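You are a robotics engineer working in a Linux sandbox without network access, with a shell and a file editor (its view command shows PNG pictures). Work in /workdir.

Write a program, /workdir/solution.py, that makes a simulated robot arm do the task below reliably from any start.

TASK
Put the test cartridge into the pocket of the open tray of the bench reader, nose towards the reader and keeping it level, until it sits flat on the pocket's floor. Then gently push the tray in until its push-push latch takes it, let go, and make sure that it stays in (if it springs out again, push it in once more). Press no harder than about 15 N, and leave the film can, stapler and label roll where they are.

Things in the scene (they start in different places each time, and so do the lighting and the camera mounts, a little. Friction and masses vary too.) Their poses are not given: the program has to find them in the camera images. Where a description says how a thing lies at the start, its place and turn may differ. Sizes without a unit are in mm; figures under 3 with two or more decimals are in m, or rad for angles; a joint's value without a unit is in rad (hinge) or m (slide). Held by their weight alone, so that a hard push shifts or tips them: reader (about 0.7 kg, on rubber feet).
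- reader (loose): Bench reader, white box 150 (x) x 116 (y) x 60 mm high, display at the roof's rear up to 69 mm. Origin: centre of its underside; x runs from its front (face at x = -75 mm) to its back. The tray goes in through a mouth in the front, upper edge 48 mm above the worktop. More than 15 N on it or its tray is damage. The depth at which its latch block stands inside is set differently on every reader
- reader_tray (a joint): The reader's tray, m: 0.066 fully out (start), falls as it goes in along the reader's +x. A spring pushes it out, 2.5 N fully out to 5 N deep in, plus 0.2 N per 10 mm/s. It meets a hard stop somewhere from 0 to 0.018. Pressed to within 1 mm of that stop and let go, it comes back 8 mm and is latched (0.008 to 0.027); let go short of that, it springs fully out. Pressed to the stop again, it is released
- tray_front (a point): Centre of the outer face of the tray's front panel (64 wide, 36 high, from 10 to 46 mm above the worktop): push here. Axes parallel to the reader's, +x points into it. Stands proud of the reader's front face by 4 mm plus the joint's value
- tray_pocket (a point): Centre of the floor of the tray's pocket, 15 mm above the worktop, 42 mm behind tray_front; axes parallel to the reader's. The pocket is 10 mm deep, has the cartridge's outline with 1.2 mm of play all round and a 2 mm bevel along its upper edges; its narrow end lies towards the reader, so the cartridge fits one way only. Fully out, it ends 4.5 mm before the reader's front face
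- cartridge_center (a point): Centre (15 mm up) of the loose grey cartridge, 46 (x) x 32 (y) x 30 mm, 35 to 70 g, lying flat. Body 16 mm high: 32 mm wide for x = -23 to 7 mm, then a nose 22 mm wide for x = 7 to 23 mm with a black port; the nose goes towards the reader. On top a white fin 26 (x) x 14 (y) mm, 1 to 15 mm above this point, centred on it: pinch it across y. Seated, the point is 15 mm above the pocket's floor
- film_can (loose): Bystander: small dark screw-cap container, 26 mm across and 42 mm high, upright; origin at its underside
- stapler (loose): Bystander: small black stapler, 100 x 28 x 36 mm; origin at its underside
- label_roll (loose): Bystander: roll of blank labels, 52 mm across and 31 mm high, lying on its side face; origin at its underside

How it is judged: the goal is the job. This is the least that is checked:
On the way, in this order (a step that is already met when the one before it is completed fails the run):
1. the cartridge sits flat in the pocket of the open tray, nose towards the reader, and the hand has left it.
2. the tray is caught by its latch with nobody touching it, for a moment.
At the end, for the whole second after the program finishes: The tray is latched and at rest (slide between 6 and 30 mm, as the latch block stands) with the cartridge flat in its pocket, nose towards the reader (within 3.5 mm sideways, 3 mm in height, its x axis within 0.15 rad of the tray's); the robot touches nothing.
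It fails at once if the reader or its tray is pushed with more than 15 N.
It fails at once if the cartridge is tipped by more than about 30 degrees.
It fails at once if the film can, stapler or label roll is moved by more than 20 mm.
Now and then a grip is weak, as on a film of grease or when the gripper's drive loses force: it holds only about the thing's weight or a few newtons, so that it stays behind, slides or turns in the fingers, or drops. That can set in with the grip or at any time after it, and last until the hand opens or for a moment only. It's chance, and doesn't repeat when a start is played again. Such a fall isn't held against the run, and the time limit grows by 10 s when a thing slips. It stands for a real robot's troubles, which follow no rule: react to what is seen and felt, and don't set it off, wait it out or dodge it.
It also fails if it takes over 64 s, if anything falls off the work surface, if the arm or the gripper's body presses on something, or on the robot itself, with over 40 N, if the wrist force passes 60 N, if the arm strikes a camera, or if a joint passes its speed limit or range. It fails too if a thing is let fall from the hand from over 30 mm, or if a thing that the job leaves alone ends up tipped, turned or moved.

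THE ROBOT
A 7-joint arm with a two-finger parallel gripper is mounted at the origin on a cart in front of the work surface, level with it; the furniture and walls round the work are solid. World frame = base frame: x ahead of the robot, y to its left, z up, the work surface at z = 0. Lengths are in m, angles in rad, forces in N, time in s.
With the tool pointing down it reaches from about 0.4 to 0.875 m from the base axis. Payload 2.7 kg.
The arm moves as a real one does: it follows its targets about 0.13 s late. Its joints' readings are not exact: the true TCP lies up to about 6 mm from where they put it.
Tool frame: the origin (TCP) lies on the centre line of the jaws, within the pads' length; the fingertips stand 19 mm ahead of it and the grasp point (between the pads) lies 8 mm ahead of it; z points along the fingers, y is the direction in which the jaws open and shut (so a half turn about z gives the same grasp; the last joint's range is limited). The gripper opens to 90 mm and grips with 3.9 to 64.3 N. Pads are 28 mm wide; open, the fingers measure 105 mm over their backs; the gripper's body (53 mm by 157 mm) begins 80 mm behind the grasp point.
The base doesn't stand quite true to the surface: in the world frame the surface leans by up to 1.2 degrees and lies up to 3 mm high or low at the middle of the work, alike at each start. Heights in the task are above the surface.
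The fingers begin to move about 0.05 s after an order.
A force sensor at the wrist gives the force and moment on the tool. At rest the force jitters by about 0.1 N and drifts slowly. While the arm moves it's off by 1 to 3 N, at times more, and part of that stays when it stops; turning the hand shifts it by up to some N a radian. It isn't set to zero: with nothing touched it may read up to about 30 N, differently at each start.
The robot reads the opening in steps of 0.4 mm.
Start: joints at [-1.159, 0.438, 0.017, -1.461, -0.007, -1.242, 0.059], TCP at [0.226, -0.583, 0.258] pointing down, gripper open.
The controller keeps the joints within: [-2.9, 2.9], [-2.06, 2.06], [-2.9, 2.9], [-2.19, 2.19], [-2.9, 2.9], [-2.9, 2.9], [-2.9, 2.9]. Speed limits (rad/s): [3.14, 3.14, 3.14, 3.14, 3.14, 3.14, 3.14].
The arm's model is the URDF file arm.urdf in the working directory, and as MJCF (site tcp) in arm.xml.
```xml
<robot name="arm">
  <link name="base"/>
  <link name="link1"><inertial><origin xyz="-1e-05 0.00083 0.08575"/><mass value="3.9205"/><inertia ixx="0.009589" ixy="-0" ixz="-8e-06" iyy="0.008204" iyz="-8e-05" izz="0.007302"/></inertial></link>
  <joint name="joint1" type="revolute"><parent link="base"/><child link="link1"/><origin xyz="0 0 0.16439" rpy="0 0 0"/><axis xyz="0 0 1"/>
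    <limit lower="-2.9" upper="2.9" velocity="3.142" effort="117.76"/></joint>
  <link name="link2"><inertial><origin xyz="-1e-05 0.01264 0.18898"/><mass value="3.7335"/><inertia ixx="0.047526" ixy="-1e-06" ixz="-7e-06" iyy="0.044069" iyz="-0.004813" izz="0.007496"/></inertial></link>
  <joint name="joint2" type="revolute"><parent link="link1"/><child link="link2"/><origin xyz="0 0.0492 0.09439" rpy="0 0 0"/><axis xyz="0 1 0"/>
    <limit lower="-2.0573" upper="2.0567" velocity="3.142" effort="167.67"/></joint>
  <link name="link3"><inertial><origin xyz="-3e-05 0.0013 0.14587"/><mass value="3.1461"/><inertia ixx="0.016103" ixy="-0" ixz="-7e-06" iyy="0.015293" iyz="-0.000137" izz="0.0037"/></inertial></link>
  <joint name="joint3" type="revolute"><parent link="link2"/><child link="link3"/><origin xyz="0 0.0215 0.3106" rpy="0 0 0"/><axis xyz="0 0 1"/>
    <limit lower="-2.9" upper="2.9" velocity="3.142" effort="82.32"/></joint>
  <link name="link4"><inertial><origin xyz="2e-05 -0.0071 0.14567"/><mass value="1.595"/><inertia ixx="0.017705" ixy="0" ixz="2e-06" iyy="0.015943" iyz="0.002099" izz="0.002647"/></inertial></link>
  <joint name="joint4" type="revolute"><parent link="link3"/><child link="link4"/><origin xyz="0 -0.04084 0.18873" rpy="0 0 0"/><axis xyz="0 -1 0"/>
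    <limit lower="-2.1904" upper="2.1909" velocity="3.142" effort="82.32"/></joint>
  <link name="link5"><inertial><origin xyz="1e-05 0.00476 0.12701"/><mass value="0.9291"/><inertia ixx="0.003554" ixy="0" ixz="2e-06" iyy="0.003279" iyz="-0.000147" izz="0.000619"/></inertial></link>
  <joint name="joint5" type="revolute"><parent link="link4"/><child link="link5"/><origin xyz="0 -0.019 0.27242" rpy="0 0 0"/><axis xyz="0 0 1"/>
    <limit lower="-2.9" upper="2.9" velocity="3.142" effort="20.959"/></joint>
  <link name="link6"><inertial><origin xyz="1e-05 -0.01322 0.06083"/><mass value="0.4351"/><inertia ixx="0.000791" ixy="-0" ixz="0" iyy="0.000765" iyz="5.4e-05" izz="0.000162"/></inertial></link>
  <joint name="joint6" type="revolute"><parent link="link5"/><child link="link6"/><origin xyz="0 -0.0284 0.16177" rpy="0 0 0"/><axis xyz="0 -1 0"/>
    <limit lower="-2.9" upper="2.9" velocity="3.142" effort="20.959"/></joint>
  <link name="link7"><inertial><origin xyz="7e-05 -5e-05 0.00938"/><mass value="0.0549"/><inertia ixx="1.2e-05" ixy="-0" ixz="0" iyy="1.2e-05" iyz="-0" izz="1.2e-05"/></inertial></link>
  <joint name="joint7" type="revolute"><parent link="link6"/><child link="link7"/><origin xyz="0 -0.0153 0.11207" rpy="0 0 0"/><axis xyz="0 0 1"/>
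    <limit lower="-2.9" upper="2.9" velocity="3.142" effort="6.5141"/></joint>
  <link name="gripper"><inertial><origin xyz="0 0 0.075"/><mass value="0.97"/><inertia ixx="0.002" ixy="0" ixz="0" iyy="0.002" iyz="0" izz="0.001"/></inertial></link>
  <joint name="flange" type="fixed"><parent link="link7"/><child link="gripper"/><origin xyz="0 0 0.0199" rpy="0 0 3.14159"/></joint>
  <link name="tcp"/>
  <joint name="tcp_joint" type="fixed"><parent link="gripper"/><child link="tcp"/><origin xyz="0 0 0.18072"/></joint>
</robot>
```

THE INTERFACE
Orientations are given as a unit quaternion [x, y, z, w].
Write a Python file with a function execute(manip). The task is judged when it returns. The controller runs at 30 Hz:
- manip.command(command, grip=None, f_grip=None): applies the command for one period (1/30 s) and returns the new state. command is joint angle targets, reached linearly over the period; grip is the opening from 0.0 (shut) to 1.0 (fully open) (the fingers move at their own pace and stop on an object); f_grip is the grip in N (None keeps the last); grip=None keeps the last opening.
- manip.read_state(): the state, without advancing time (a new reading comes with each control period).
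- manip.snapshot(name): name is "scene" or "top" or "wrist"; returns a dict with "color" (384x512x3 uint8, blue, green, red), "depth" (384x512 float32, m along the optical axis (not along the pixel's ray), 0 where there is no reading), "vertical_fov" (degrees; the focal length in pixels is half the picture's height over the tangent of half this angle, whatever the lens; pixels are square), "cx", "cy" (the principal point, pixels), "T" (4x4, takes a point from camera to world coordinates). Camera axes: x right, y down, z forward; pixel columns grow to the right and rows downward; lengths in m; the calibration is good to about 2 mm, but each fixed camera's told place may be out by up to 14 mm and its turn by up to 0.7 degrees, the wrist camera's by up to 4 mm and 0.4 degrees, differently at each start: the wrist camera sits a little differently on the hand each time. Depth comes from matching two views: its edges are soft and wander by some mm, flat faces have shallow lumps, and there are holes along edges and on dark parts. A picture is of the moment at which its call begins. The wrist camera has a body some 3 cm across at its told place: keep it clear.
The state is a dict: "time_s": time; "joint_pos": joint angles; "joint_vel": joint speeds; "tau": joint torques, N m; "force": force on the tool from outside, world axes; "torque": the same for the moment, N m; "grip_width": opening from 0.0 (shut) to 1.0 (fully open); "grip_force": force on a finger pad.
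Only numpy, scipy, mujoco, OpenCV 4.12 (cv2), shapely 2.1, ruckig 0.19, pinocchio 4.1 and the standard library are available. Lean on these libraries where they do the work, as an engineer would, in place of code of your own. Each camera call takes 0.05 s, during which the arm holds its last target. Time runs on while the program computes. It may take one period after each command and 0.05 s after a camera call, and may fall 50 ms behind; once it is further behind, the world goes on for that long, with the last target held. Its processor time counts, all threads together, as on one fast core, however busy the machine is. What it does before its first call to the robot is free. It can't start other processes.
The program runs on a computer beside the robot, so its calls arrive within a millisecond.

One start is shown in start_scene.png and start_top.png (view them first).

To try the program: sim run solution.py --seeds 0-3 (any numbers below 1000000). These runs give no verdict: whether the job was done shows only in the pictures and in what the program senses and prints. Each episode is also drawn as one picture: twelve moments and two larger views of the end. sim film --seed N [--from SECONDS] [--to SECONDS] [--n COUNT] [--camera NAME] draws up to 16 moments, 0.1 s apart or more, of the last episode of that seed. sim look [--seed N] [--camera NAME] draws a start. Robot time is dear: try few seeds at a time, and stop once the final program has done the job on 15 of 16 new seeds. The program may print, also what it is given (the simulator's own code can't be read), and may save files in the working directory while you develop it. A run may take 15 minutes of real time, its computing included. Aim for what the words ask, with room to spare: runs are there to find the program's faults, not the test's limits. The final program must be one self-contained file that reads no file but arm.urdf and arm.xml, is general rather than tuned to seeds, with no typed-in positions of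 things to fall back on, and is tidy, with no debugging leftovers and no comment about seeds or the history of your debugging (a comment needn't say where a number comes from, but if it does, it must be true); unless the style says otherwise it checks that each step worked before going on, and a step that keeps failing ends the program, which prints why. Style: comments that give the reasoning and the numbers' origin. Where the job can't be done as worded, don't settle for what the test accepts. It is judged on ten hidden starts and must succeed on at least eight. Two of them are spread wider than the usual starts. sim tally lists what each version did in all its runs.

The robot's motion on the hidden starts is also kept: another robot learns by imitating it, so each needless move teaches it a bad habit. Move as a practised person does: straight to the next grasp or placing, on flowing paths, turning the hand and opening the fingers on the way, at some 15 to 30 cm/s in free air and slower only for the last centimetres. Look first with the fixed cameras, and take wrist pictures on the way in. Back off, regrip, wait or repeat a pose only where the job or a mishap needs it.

View /workdir/start_scene.png

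View /workdir/start_top.png

```bash
cd /workdir; ls -la; cat arm.xml; sim --help; sim run --help; sim look --help; sim film --help; nproc; python3 -V
```

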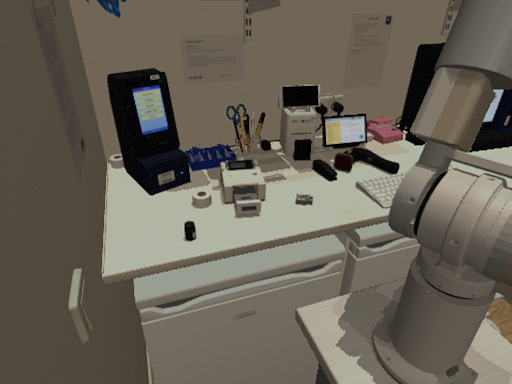

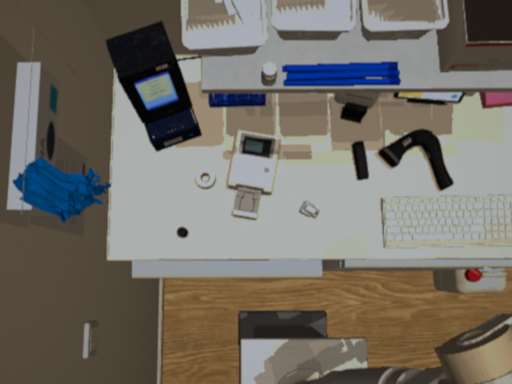

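```text
total 508
drwxr-xr-x  3 agent agent   4096 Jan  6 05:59 .
drwxr-xr-x 23 root  root    4096 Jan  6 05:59 ..
-rw-r--r--  1 agent agent   3460 Jan  1  1970 arm.urdf
-rw-r--r--  1 agent agent   2395 Jan  1  1970 arm.xml
drwxr-xr-x  2 agent agent   4096 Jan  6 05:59 pics
-rw-r--r--  1 agent agent 271835 Jan  1  1970 start_scene.png
-rw-r--r--  1 agent agent 225209 Jan  1  1970 start_top.png
<mujoco model="arm">
  <compiler angle="radian" eulerseq="XYZ"/>
  <worldbody>
    <body name="link1" pos="0 0 0.16439" euler="0 0 0">
      <joint name="joint1" axis="0 0 1" range="-2.9 2.9" armature="2.75"/>
      <inertial pos="-1e-05 0.00083 0.08575" mass="3.9205" fullinertia="0.009589 0.008204 0.007302 -0 -8e-06 -8e-05"/>
      <body name="link2" pos="0 0.0492 0.09439" euler="0 0 0">
        <joint name="joint2" axis="0 1 0" range="-2.0573 2.0567" armature="4.54"/>
        <inertial pos="-1e-05 0.01264 0.18898" mass="3.7335" fullinertia="0.047526 0.044069 0.007496 -1e-06 -7e-06 -0.004813"/>
        <body name="link3" pos="0 0.0215 0.3106" euler="0 0 0">
          <joint name="joint3" axis="0 0 1" range="-2.9 2.9" armature="1.65"/>
          <inertial pos="-3e-05 0.0013 0.14587" mass="3.1461" fullinertia="0.016103 0.015293 0.0037 -0 -7e-06 -0.000137"/>
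          <body name="link4" pos="0 -0.04084 0.18873" euler="0 0 0">
            <joint name="joint4" axis="0 -1 0" range="-2.1904 2.1909" armature="1.59"/>
            <inertial pos="2e-05 -0.0071 0.14567" mass="1.595" fullinertia="0.017705 0.015943 0.002647 0 2e-06 0.002099"/>
            <body name="link5" pos="0 -0.019 0.27242" euler="0 0 0">
              <joint name="joint5" axis="0 0 1" range="-2.9 2.9" armature="0.126"/>
              <inertial pos="1e-05 0.00476 0.12701" mass="0.9291" fullinertia="0.003554 0.003279 0.000619 0 2e-06 -0.000147"/>
              <body name="link6" pos="0 -0.0284 0.16177" euler="0 0 0">
                <joint name="joint6" axis="0 -1 0" range="-2.9 2.9" armature="0.124"/>
                <inertial pos="1e-05 -0.01322 0.06083" mass="0.4351" fullinertia="0.000791 0.000765 0.000162 -0 0 5.4e-05"/>
                <body name="link7" pos="0 -0.0153 0.11207" euler="0 0 0">
                  <joint name="joint7" axis="0 0 1" range="-2.9 2.9" armature="0.0128"/>
                  <inertial pos="7e-05 -5e-05 0.00938" mass="0.0549" fullinertia="1.2e-05 1.2e-05 1.2e-05 -0 0 -0"/>
                  <body name="gripper" pos="0 0 0.0199" euler="0 0 3.14159">
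                    <inertial pos="0 0 0.075" mass="0.97" diaginertia="0.002 0.002 0.001"/>
                    <site name="tcp" pos="0 0 0.18072"/>
                  </body>
                </body>
              </body>
            </body>
          </body>
        </body>
      </body>
    </body>
  </worldbody>
</mujoco>usage: sim [-h] {run,look,film,tally} ...

positional arguments:
  {run,look,film,tally}

options:
  -h, --help            show this help message and exit
usage: sim run [-h] [--seeds SEEDS] [--film] program

positional arguments:
  program

options:
  -h, --help     show this help message and exit
  --seeds SEEDS
  --film
usage: sim look [-h] [--seed SEED] [--camera CAMERA]

options:
  -h, --help       show this help message and exit
  --seed SEED
  --camera CAMERA
usage: sim film [-h] [--seed SEED] [--from START] [--to STOP] [--n N]
                [--camera CAMERA]

options:
  -h, --help       show this help message and exit
  --seed SEED
  --from START
  --to STOP
  --n N
  --camera CAMERA
4
Python 3.13.15
```

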